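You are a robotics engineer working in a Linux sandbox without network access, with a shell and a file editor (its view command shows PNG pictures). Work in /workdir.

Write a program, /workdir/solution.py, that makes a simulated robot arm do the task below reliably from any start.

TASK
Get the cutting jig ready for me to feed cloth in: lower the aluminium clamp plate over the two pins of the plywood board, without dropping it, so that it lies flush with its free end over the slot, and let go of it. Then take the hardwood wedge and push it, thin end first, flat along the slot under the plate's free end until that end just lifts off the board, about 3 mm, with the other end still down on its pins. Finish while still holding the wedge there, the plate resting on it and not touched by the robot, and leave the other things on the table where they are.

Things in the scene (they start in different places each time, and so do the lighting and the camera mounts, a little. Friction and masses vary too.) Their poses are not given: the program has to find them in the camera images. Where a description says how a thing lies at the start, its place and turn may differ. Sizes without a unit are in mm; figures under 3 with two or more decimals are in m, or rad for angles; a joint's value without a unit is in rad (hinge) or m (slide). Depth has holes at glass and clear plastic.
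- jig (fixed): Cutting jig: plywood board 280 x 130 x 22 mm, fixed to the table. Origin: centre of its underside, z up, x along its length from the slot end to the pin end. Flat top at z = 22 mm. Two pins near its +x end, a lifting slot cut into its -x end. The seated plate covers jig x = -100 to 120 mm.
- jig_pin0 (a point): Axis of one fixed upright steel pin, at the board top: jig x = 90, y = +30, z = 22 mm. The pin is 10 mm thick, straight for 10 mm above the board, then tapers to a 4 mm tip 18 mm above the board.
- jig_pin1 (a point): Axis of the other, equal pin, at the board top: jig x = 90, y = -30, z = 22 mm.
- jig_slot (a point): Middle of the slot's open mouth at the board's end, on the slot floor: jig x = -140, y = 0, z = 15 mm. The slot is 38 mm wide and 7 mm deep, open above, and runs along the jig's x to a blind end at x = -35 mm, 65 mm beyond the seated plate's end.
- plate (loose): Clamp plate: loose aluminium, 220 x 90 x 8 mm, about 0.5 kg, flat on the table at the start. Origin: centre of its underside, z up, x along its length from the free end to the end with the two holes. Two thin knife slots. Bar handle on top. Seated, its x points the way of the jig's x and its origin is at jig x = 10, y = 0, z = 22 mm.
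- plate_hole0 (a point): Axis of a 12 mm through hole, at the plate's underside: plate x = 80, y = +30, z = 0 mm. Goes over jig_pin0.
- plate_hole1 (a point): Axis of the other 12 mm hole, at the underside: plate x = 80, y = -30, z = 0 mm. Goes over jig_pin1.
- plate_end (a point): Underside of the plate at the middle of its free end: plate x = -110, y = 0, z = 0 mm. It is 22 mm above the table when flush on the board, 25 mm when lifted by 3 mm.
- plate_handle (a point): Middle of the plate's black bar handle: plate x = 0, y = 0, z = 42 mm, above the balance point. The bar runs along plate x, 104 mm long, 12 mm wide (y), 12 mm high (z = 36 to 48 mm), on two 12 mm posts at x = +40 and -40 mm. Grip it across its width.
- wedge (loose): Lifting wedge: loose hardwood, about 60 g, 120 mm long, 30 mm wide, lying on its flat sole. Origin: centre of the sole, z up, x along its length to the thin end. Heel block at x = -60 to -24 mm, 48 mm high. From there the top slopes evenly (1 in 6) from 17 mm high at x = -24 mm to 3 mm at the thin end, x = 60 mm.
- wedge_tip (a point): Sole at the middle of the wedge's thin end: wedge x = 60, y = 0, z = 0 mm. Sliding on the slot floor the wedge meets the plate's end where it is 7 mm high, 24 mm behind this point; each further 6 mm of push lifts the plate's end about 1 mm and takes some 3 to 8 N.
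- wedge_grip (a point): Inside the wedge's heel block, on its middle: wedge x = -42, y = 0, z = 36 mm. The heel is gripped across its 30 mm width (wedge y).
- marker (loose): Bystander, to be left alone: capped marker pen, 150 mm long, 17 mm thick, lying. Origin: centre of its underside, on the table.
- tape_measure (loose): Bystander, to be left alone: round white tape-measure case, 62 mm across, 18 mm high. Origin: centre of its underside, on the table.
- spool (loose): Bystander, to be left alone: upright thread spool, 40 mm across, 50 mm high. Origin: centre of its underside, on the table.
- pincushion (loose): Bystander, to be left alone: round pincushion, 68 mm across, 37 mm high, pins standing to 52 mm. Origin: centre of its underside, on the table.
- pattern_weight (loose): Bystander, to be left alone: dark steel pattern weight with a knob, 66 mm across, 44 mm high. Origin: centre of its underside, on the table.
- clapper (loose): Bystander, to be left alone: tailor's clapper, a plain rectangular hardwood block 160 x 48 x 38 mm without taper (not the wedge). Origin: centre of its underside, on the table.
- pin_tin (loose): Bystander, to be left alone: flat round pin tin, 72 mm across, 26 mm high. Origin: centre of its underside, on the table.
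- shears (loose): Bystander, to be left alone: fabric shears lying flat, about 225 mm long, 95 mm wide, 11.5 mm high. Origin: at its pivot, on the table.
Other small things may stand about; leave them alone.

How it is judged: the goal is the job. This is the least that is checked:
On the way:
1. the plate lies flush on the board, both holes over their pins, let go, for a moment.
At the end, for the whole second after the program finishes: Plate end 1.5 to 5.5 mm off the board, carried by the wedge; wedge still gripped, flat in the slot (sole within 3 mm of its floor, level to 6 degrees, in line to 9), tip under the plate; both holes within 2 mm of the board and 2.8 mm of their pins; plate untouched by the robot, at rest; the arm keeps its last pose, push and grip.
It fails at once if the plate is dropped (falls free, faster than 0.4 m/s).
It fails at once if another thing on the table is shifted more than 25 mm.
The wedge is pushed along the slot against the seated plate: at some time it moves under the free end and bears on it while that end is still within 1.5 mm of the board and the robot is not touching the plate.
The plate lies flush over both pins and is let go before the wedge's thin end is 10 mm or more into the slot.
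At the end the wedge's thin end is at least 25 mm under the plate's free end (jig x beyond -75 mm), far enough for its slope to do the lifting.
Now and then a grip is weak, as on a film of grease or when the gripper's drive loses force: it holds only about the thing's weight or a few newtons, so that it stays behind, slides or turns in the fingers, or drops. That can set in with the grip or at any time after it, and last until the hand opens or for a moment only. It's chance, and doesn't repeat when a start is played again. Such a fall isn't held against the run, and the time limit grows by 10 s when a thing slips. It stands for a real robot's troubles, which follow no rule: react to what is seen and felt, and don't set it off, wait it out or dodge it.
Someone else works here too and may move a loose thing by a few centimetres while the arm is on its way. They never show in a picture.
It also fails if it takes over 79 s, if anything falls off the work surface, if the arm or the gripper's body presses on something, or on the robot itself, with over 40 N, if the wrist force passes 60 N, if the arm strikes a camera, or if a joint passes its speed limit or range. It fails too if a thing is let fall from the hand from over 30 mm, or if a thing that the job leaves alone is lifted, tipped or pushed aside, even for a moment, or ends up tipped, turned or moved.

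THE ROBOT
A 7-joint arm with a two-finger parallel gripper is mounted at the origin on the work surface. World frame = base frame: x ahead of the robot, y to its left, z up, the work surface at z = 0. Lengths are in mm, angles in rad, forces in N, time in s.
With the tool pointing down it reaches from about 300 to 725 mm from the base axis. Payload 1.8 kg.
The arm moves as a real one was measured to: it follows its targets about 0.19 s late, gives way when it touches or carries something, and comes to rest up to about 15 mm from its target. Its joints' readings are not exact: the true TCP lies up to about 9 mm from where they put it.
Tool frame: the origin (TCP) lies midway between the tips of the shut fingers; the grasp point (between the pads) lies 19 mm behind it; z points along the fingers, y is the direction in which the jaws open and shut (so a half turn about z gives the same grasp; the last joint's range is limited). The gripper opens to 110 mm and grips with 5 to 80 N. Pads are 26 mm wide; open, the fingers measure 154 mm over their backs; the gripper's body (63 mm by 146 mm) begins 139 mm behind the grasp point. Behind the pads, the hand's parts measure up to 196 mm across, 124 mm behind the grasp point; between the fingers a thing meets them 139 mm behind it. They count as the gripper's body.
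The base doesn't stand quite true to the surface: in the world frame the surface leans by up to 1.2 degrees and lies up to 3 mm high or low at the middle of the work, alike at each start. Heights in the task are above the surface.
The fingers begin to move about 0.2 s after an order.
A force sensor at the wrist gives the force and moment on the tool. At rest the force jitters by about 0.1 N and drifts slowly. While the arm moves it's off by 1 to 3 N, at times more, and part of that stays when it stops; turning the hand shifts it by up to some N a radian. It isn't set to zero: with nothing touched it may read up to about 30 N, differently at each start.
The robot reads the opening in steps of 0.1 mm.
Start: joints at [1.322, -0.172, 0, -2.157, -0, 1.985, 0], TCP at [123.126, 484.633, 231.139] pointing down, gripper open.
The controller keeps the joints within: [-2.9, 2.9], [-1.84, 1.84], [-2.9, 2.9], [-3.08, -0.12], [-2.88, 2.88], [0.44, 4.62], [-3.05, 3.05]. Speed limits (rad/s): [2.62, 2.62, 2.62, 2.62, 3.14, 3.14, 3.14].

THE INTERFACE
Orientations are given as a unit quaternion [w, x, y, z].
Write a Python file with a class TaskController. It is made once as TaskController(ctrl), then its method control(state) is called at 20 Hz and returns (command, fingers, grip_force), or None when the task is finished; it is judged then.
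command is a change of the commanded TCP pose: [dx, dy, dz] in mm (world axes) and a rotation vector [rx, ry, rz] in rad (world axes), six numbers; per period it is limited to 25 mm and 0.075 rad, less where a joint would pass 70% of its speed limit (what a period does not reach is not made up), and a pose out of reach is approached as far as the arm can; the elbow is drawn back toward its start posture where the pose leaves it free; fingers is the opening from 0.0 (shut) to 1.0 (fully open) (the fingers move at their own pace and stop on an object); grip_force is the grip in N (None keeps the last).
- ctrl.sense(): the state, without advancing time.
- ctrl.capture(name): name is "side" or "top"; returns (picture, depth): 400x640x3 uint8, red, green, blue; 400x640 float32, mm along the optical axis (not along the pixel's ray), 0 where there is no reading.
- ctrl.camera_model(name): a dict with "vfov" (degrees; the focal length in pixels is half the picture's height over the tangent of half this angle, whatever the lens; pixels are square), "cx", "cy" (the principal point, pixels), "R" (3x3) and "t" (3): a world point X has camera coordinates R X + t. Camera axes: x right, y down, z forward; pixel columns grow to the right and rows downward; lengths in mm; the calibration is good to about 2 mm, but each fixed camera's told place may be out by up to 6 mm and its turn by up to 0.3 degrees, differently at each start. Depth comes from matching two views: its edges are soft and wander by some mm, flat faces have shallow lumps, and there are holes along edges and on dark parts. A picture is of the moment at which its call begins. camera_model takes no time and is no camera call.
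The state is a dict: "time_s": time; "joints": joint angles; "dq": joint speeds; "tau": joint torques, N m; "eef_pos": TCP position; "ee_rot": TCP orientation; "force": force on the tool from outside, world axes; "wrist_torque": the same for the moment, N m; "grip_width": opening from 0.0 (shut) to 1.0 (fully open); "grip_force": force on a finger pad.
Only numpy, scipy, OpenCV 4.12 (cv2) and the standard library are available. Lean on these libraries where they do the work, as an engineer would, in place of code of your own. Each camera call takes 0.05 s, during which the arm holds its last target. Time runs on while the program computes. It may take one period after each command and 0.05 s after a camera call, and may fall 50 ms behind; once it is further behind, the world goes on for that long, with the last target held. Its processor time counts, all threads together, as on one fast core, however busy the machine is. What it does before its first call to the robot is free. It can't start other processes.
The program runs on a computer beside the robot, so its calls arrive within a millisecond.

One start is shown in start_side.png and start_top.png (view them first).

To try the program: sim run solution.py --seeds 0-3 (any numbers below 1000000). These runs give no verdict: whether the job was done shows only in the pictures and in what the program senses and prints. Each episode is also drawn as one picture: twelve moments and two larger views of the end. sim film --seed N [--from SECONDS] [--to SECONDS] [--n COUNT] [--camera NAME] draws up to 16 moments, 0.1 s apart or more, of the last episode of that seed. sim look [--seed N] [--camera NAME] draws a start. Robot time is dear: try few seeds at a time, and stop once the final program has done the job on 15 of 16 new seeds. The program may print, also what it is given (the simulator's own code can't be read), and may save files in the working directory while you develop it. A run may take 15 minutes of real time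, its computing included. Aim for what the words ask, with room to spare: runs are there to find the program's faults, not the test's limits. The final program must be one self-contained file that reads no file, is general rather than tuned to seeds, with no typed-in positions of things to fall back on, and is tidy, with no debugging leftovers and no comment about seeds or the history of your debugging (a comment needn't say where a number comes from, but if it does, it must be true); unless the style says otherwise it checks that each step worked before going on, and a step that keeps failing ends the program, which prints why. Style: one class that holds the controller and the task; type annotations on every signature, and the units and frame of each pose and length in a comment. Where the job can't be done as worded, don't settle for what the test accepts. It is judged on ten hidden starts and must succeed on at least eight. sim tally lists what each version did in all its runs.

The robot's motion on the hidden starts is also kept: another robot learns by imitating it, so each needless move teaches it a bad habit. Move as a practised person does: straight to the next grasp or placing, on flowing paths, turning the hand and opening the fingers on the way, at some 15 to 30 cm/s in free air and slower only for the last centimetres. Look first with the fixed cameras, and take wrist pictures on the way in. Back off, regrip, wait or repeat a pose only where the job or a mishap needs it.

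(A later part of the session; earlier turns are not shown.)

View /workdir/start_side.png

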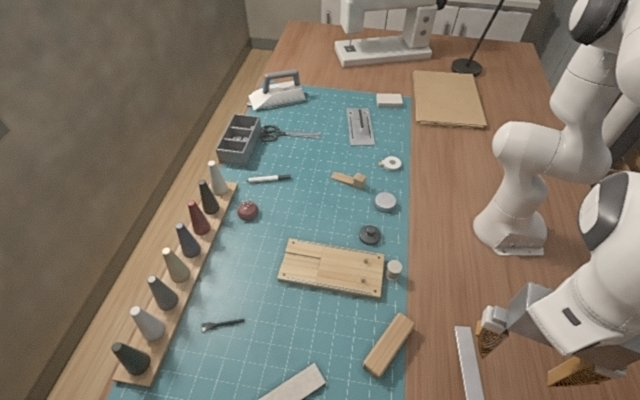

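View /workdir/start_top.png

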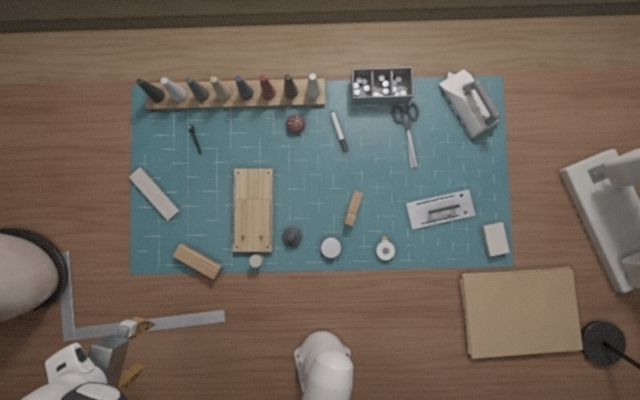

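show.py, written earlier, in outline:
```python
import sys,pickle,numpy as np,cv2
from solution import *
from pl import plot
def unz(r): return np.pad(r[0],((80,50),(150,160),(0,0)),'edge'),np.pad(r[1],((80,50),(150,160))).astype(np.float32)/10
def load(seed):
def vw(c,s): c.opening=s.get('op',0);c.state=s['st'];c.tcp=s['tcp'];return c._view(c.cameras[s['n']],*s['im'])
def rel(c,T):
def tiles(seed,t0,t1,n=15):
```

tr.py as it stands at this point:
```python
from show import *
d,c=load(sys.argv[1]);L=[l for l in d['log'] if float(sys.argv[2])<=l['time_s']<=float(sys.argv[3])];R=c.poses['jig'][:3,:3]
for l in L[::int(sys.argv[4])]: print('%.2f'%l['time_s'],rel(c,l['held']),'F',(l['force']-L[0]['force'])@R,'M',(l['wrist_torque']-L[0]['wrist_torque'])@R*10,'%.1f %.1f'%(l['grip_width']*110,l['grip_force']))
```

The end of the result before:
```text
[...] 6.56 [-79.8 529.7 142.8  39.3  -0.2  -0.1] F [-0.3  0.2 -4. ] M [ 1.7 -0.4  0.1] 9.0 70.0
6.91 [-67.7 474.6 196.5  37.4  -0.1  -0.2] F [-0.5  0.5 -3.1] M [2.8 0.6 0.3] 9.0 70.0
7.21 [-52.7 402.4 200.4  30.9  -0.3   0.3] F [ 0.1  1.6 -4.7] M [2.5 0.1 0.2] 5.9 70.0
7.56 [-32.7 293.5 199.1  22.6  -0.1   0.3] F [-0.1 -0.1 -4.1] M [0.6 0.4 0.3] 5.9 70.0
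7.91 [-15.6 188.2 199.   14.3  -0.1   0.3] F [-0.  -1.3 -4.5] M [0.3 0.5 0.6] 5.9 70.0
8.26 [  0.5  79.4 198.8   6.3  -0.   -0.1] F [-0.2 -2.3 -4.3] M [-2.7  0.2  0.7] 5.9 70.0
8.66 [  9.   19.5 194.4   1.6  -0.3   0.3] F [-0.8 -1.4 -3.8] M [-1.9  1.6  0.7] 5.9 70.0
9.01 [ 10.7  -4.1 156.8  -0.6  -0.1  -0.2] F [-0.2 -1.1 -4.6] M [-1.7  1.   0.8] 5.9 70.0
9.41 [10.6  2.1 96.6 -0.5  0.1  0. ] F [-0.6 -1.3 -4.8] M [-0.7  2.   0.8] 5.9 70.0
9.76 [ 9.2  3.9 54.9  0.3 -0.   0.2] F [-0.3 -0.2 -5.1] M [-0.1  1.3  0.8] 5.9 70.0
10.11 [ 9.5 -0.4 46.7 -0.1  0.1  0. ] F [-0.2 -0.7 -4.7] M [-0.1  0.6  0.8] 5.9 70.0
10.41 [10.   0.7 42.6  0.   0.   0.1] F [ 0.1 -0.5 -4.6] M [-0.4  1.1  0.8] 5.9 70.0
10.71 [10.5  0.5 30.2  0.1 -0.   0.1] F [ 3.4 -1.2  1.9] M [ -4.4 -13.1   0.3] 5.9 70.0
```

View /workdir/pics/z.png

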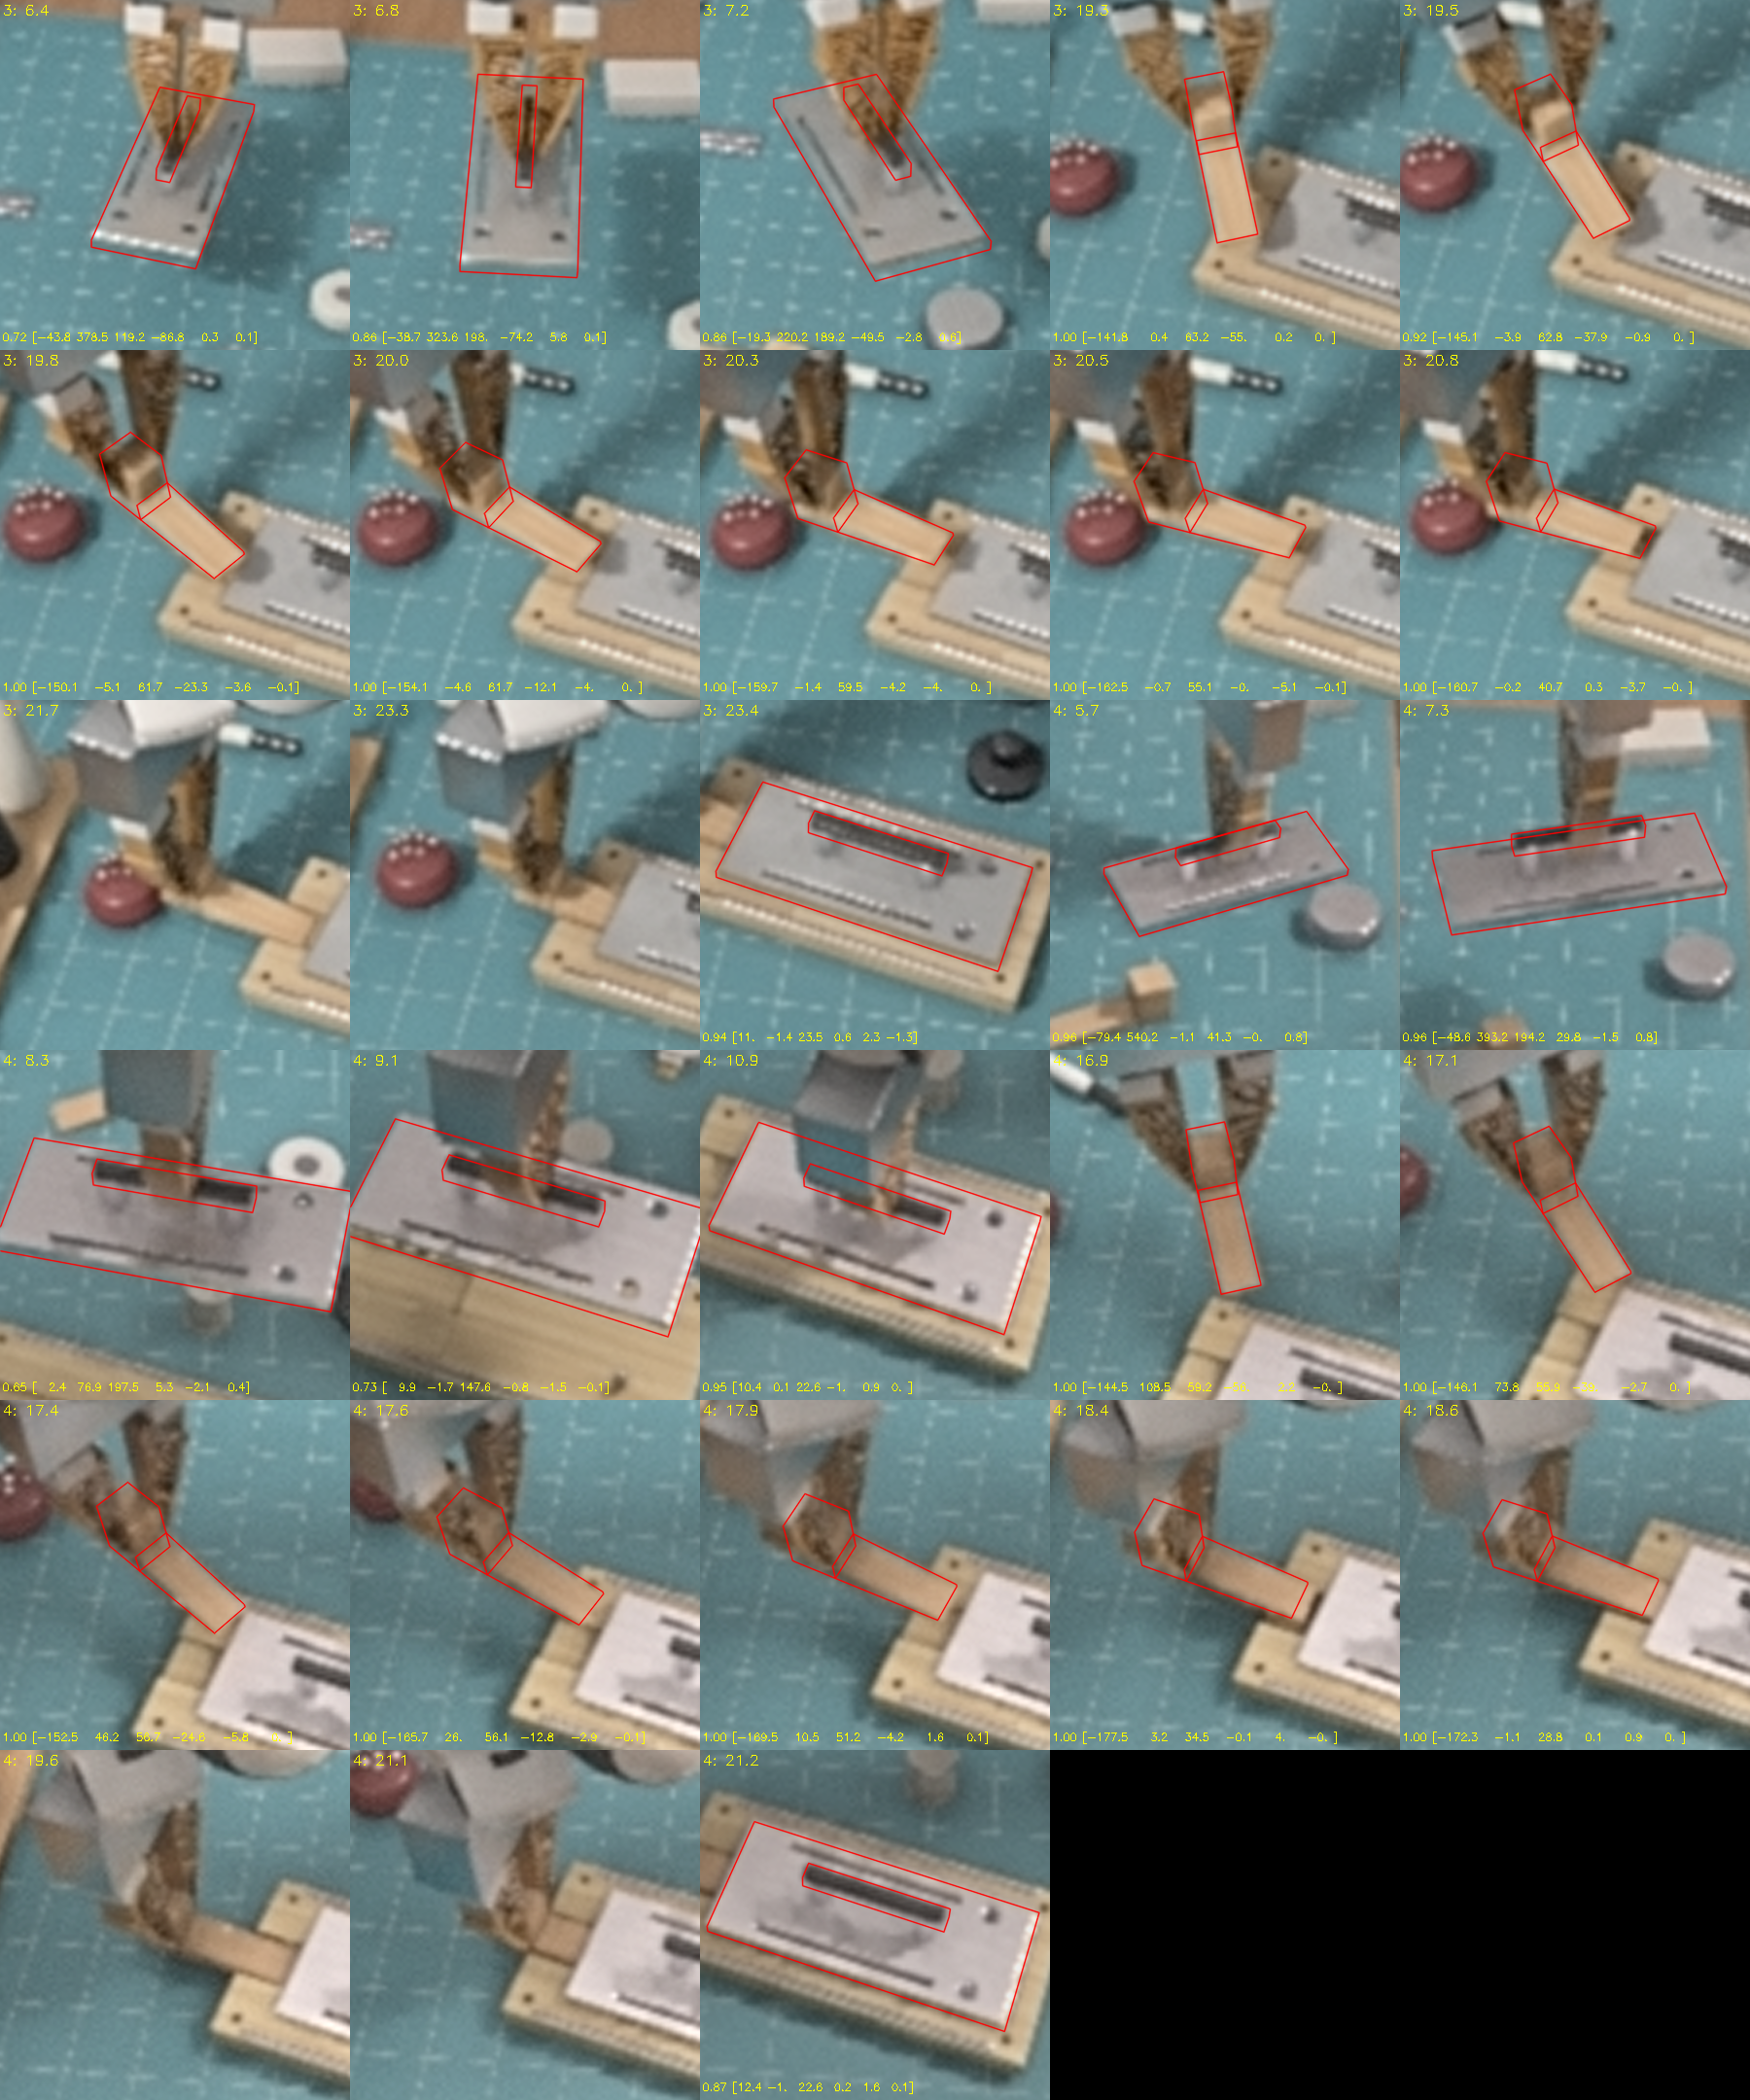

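```bash
cd /workdir; cat > t2.py <<'E'
from show import *
o=[];o2=[]
for seed in range(5):
    d,c=load(seed);cam=c.cameras['top'];u=c._project(cam,c._apply(c.poses['jig'],(-100,0,22))).round()-45
    o.append(cv2.warpAffine(d['extra']['top'][0],np.array([[4,0,-4*u[0]],[0,4,-4*u[1]]]),(360,360),flags=cv2.INTER_CUBIC))
    if not seed: continue
    t=dict(d['ev'])['release plate'];S=[s for s in d['shots'] if t-2.7<s['t']<t+.01];H=np.linalg.inv(S[-1]['tcp'])@S[-1]['fits'][0][4][0];o2+=tiles(seed,t-2.2,t+.01,5)
    for s in S:
        v=vw(c,s);T,m=s['fits'][0][4];xs=np.arange(68,92.1,.5);h=[]
        for y in(-30,30):
            g=np.mean([c._sample(v.grey,c._project(v.camera,c._apply(T,np.c_[xs,0*xs+y+k,0*xs+8]))) for k in(-4,-2,0,2,4)],0);w=np.clip(np.percentile(g,65)-g,0,None);h.append(w@xs/w.sum()-80)
        print(seed,'%.2f %.2f'%(s['t'],m),rel(c,T),rel(c,T)-rel(c,s['tcp']@H),'holes',np.array(h))
save(o+o2)
E
python3 t2.py; python3 tr.py 4 10.4 11.3 1
```

View /workdir/pics/z.png

```text
1 9.39 0.96 [ 16.5   8.6 196.4   0.4  -0.2  -0.2] [-0.1 -1.8  0.4  1.  -0.4  0.1] holes [-0.   0.7]
1 9.64 0.76 [  9.3 -12.2 171.2  -0.3   0.   -0.1] [ -0.8 -13.9  -0.1   1.   -0.3   0.1] holes [-3.5 -3.4]
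1 9.89 0.79 [ 11.7  -2.4 133.3  -0.2  -0.2   0.1] [ 0.5 -6.9  0.2  0.9 -0.4  0.2] holes [1.8 0.2]
1 10.14 0.71 [10.9  7.2 94.5 -0.2 -0.1  0.1] [-0.1 -6.1 -0.1  0.8 -0.4  0.3] holes [2.2 0.7]
1 10.39 0.64 [ 9.3  6.7 61.2 -0.1  0.3  0.1] [-0.3 -0.1 -0.3  0.8 -0.1  0.3] holes [1.3 2.1]
1 10.64 0.75 [ 9.7  3.9 47.   0.1  0.1 -0. ] [ 0.1  0.1 -0.3  0.8 -0.2  0.4] holes [1.2 1.8]
1 11.99 0.84 [ 9.   0.1 21.8 -0.9  0.4 -0.3] [ 0.  0.  0. -0.  0.  0.] holes [0.7 0.1]
2 8.39 0.84 [ 18.5  35.4 188.2   0.5  -0.3   0.3] [ 1.4 -2.4  0.7  0.6 -0.5  0.6] holes [-1.2 -1.2]
2 8.64 0.81 [ 12.6   2.9 177.   -0.9  -0.2  -0.1] [ 1.8 -4.1  0.5 -0.2 -0.3  0.4] holes [-2.4 -1.4]
2 8.89 0.78 [ 10.2  -2.2 148.6  -0.6  -0.1  -0.2] [ 1.4 -3.9  0.9 -0.1 -0.4  0.3] holes [ 1.8 -1. ]
2 9.14 0.77 [ 10.1   2.6 111.7   0.4  -0.2   0.1] [ 1.  -2.8  1.   0.2 -0.4  0.4] holes [ 0.5 -0.4]
2 9.39 0.95 [ 9.5  2.1 75.1  0.3  0.1  0.1] [ 0.4 -1.5  0.7  0.4 -0.2  0.4] holes [0.4 0.1]
2 9.64 0.96 [10.3  2.2 50.8  0.3  0.   0. ] [ 1.1 -0.1  0.2  0.7 -0.3  0.4] holes [-1.3 -0.6]
2 10.94 1.00 [ 9.7  0.2 21.3 -0.6  0.2 -0.2] [ 0. -0.  0.  0.  0.  0.] holes [-0.8  0. ]
3 8.09 0.83 [  5.5  17.1 190.   -3.   -0.    0.3] [ 3.2 -3.9 -0.1  1.4 -0.4  0.2] holes [-3.9 -2.7]
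3 8.34 0.72 [ 10.6  -2.2 167.9   0.3  -0.3   0.4] [ 2.9 -4.1  0.1  0.9 -0.5  0.4] holes [-3.2 -2.2]
3 8.59 0.77 [ 10.9  -1.6 132.1  -0.2  -0.3   0.1] [ 2.5 -6.4  0.1  1.  -0.6  0.2] holes [-3.5 -1.9]
3 8.84 0.74 [10.9  2.9 93.3  0.4 -0.2  0.1] [ 2.4 -2.2  0.   1.2 -0.7  0.4] holes [-2.8 -1.9]
3 9.09 0.97 [10.2  4.8 61.5 -0.  -0.   0.3] [ 2.2 -1.5 -0.1  1.2 -0.6  0.5] holes [-3.4 -1.4]
3 9.34 0.97 [ 8.7  2.9 47.  -0.4  0.3  0.1] [ 2.1 -1.1  0.4  0.8 -0.4  0.4] holes [-2.7 -2.3]
3 10.54 0.87 [10.  -0.1 22.8 -0.6  0.4 -0.4] [ 0.  0.  0. -0.  0. -0.] holes [-0.8 -3.3]
4 8.31 0.74 [  2.9  73.9 198.6   5.1  -0.1  -0.1] [ 2.7 -6.5  0.5  0.8 -0.5  0.1] holes [-1.5 -1. ]
4 8.56 0.96 [  7.   33.2 197.7   2.5  -0.2   0.1] [ 2.5 -2.7  0.7  1.9 -0.6  0.3] holes [-1.8  0.3]
4 8.81 0.72 [ 11.    2.  182.8   0.2  -0.3   0. ] [ 2.5 -6.1  0.3  1.5 -0.5  0.1] holes [-1.8 -1. ]
4 9.06 0.73 [ 10.7  -2.6 149.5  -0.6  -0.2  -0.2] [ 2.2 -5.5  0.2  1.5 -0.6  0. ] holes [-1.4 -0.7]
4 9.31 0.75 [ 11.1   2.9 112.1  -0.4  -0.1   0.1] [ 3.3 -4.3  0.   1.1 -0.5  0.1] holes [-2.8 -1.4]
4 9.56 0.68 [10.6  5.4 75.7  0.1 -0.   0.2] [ 2.5  0.1  0.6  1.6 -0.5  0.3] holes [-1.5 -0.1]
4 9.81 0.84 [ 8.7  3.5 51.7  0.1  0.   0.2] [ 2.2  0.4  0.7  1.4 -0.5  0.3] holes [-1.6 -0.3]
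4 10.91 0.97 [10.6 -0.5 23.8 -1.1  0.4 -0.1] [ 0.  0. -0.  0.  0.  0.] holes [ 0.2 -0.6]
10.41 [10.   0.7 42.6  0.   0.   0.1] F [0. 0. 0.] M [0. 0. 0.] 5.9 70.0
10.46 [ 9.9  0.7 40.8  0.   0.   0.1] F [-0.3 -0.   0.2] M [-0.1  0.1  0. ] 5.9 70.0
10.51 [ 9.9  0.6 38.7  0.   0.   0.1] F [-0.1  0.  -0.2] M [-0.2  0.1 -0.1] 5.9 70.0
10.56 [10.   0.6 36.6  0.1  0.   0.1] F [-0.9 -0.  -0.3] M [-0.2 -0.  -0. ] 5.9 70.0
10.61 [10.2  0.6 34.4  0.1  0.   0.1] F [-0.3 -0.2  0.1] M [-0.1 -0.2 -0.1] 5.9 70.0
10.66 [10.3  0.5 32.2  0.1 -0.   0.1] F [-0.2 -0.2  0.2] M [-1.  -1.  -0.1] 5.9 70.0
10.71 [10.5  0.5 30.2  0.1 -0.   0.1] F [ 3.3 -0.6  6.5] M [ -4.  -14.2  -0.5] 5.9 70.0
10.76 [11.4  0.2 28.8  0.1 -0.1  0.2] F [ 1.2 -0.   1.4] M [-0.4 -4.8 -0.3] 5.9 70.0
10.81 [11.9 -0.1 27.4  0.2 -0.1  0.2] F [1.4 0.3 2.2] M [ 0.2 -5.8 -0.1] 5.9 70.0
10.86 [12.3 -0.1 25.9  0.3 -0.1  0.2] F [ 2.4 -0.1  3.2] M [-0.2 -8.3  0. ] 5.9 70.0
10.96 [10.6 -0.5 23.6 -1.1  0.4 -0. ] F [ 4.7  1.3 11.2] M [  4.4 -15.8  -0.1] 5.9 70.0
11.01 [10.6 -0.4 23.6 -1.1  0.4 -0. ] F [ 4.8  1.3 12. ] M [  5.  -15.7  -0.2] 5.9 70.0
11.06 [10.5 -0.5 23.7 -1.1  0.5 -0. ] F [3.4 1.4 8.1] M [  5.7 -11.5  -0.2] 5.9 70.0
11.11 [10.7 -0.7 23.9 -1.1  0.5 -0. ] F [0.7 0.6 3.3] M [ 2.7 -2.4  0.2] 5.9 70.0
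11.16 [10.7 -0.8 23.9 -1.1  0.4 -0. ] F [0.9 0.4 3.9] M [ 1.9 -2.6  0.1] 5.9 70.0
11.21 [10.8 -0.8 23.8 -1.1  0.4 -0.1] F [-0.4 -0.5  4.5] M [-0.9  0.1 -0.1] 15.1 0.0
11.26 [10.6 -0.6 23.8 -1.1  0.4 -0.1] F [-0.3 -0.3  4.6] M [-0.4 -0.3  0. ] 31.8 0.0
```

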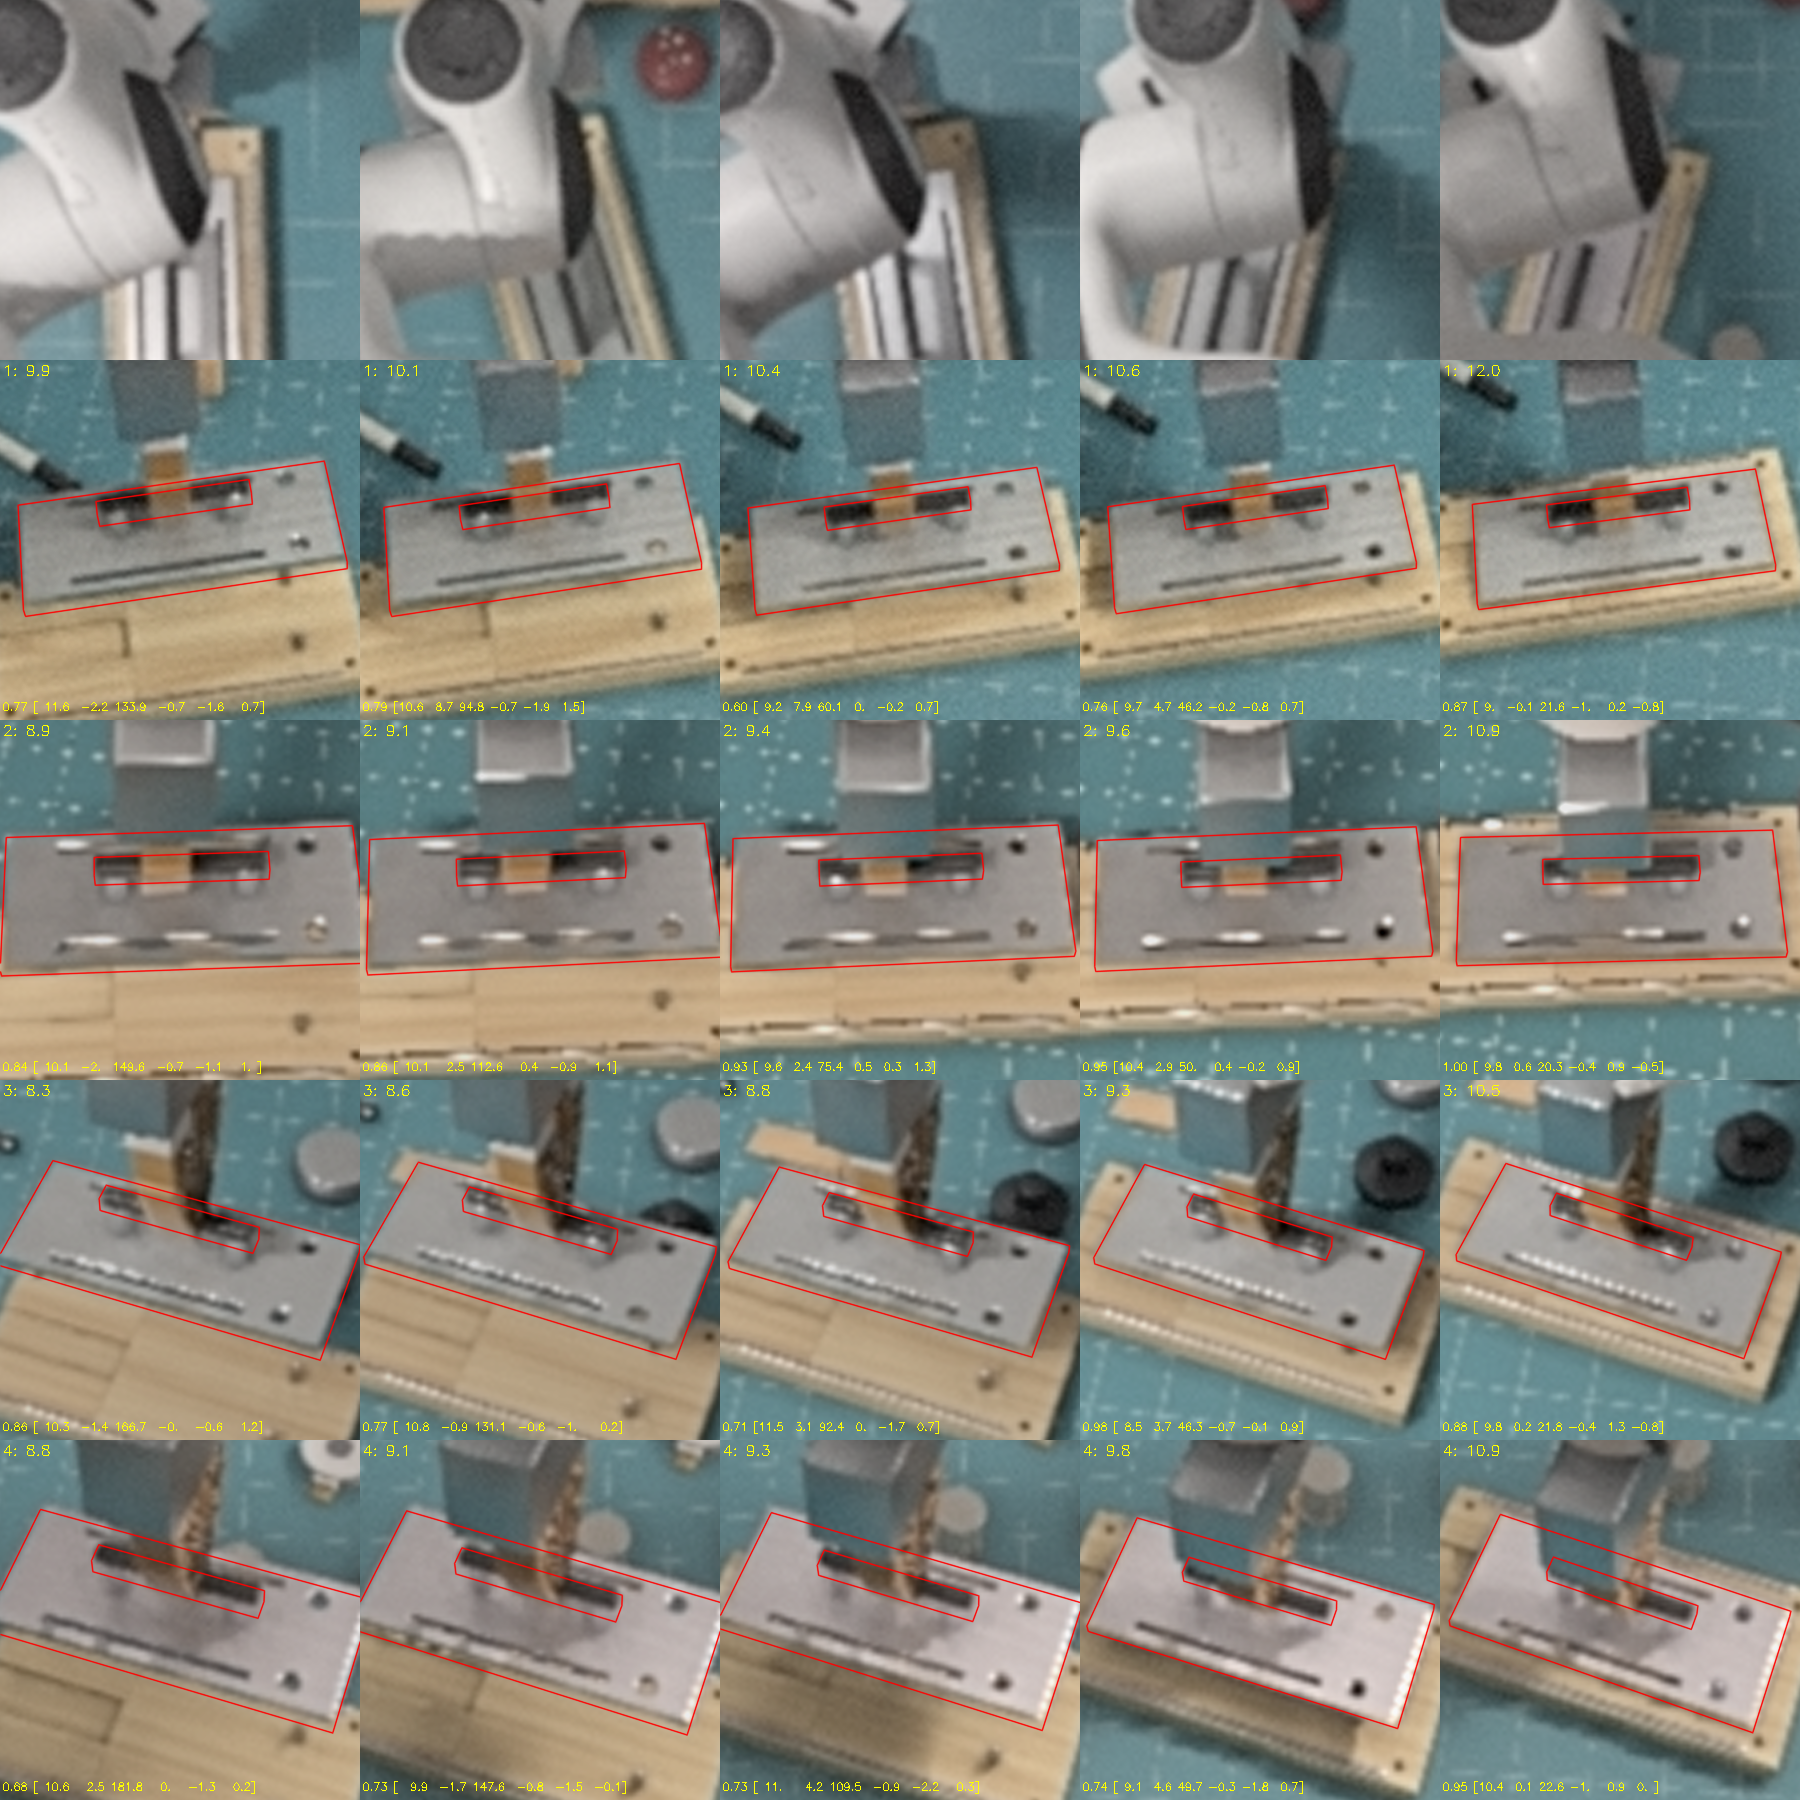

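```bash
cd /workdir; cat > t3.py <<'E'
from show import *
from scipy import ndimage as ndi
rows=[]
for seed in range(5):
    d,c=load(seed);t=dict(d['ev'])['release plate'];S=[s for s in d['shots'] if t-2.4<s['t']<t+.01];F=S[-1]['fits'][0][4][0];r=rel(c,F)
    H=np.linalg.inv(S[-1]['tcp'])@c.poses['jig']@c._pose((89.2,0,22),(np.radians(r[3]+.5),0,0))@c._pose((-80,0,0));o=[]
    for s in S[-6:]:
        v=vw(c,s);T=s['tcp']@H;out=[]
        y,x=np.mgrid[70:-70:-.5,-135:135:.5];im=cv2.remap(s['im'][0],np.float32(c._project(v.camera,c._apply(T,np.dstack([x,y,0*x+8])))),None,cv2.INTER_CUBIC);im=cv2.convertScaleAbs(im,alpha=140/im.mean())
        for p in[(50,50),(490,50),(50,230),(490,230),(430,80),(430,200),(50,140),(490,140),(150,50),(150,230),(390,50),(390,230)]: cv2.drawMarker(im,p,(255,0,0),0,9)
        o.append(im)
        for P,n in(([(x,45,8) for x in list(range(-100,-65,5))+list(range(60,100,5))],(0,1,0)),([(x,-45,8) for x in range(-100,100,8)],(0,-1,0)),([(-110,y,8) for y in range(-35,36,7)],(-1,0,0)),([(110,y,8) for y in range(-35,36,7)],(1,0,0))):
            k=np.arange(-18,18.1,.5);uv=c._project(v.camera,c._apply(T,np.array(P)[:,None]+k[:,None]*n));w=c._sample(v.warmth,uv);g=c._sample(v.grey,uv)
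            a=np.maximum.accumulate(abs(w-np.median(w[:,0])),axis=1);a=ndi.gaussian_filter1d(a,4,order=1);b=abs(ndi.gaussian_filter1d(g,2,order=1))*(abs(k)<8)
            out+=[np.median(k[a.argmax(1)]),np.median(k[b.argmax(1)])]
        print(seed,'z%3.0f'%T[2,3],'far,near,free,hole chroma',np.array(out[::2]),'lum',np.array(out[1::2]))
    rows.append(np.hstack([o[-4],o[-2],o[-1]]))
cv2.imwrite('pics/z.png',np.vstack(rows)[...,::-1])
E
python3 t3.py
```

View /workdir/pics/z.png

```text
0 z155 far,near,free,hole chroma [-1.   7.  -1.   3.5] lum [-2.5  0.5 -2.   0.5]
0 z115 far,near,free,hole chroma [ 0.   6.5 -1.   2.5] lum [-1.  -6.  -2.5  0. ]
0 z 78 far,near,free,hole chroma [0.5 5.  0.  0. ] lum [-0.5 -6.5 -2.5 -0.5]
0 z 52 far,near,free,hole chroma [1.  4.  0.  0.5] lum [ 0.  -7.  -3.  -0.5]
0 z 22 far,near,free,hole chroma [-2.5  1.   0.5  0. ] lum [ 0.5 -2.5 -2.  -1.5]
1 z172 far,near,free,hole chroma [ 1.5 14.5  0.5  0.5] lum [-0.5 -5.  -0.5 -0.5]
1 z133 far,near,free,hole chroma [0.5 7.  0.  1. ] lum [-0.5 -6.  -0.5  0. ]
1 z 95 far,near,free,hole chroma [-0.5  7.5  0.   4.5] lum [-0.5 -6.5 -1.   0.5]
1 z 62 far,near,free,hole chroma [ 1.   5.5  0.  -1. ] lum [ 0.  -6.  -1.5  2. ]
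1 z 47 far,near,free,hole chroma [0.  4.5 0.  0. ] lum [ 0.5 -7.  -2.   3.5]
1 z 22 far,near,free,hole chroma [-3.   1.5  1.5  0.5] lum [ 7.  -7.  -1.5  2.5]
2 z177 far,near,free,hole chroma [-0.5  5.5 -1.   3. ] lum [-1.   4.5 -2.   2. ]
2 z148 far,near,free,hole chroma [ 0.5  5.  -1.5  8. ] lum [-0.5  4.  -2.5  2.5]
2 z111 far,near,free,hole chroma [ 1.   4.  -1.5  9. ] lum [ 1.   3.5 -1.   3. ]
2 z 75 far,near,free,hole chroma [ 1.5  3.  -2.   1. ] lum [ 0.5  2.  -2.5  1. ]
2 z 51 far,near,free,hole chroma [ 2.   1.  -1.5  1.5] lum [ 0.  -7.5 -1.   1. ]
2 z 22 far,near,free,hole chroma [-2.   0.5 -0.5  0.5] lum [4.5 2.  0.  3. ]
3 z167 far,near,free,hole chroma [-2.   7.5 -2.5  4.5] lum [-2.  -5.  -5.   1.5]
3 z131 far,near,free,hole chroma [12.5  6.5 -3.   3. ] lum [ 1.   0.  -4.   1.5]
3 z 93 far,near,free,hole chroma [ 0.   5.5 -2.   2.5] lum [ 1.5 -2.   7.   0.5]
3 z 61 far,near,free,hole chroma [ 0.   3.5 -3.   2.5] lum [ 1.5 -6.   0.   0.5]
3 z 46 far,near,free,hole chroma [ 1.   1.5 -2.   3. ] lum [ 1.5 -7.5 -0.5  0.5]
3 z 22 far,near,free,hole chroma [-2.  -0.5  0.5  1.5] lum [ 0.5  1.5 -2.  -1.5]
4 z181 far,near,free,hole chroma [ 2.   7.  -3.   4.5] lum [ 1.  -4.5 -4.5  3.5]
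4 z148 far,near,free,hole chroma [ 2.5  6.  -3.   5. ] lum [ 1.5 -1.  -4.   3.5]
4 z110 far,near,free,hole chroma [2.5 5.5 7.5 4.5] lum [ 2.  -0.5 -3.5  4. ]
4 z 73 far,near,free,hole chroma [ 2.  5. -3.  4.] lum [ 2.  -6.5 -4.5  4. ]
4 z 49 far,near,free,hole chroma [ 3.   2.5 -1.5  4. ] lum [ 2.  -0.5 -4.   4. ]
4 z 22 far,near,free,hole chroma [-2.   1.5  2.   2. ] lum [ 0.  -1.5 -0.5  1.5]
```

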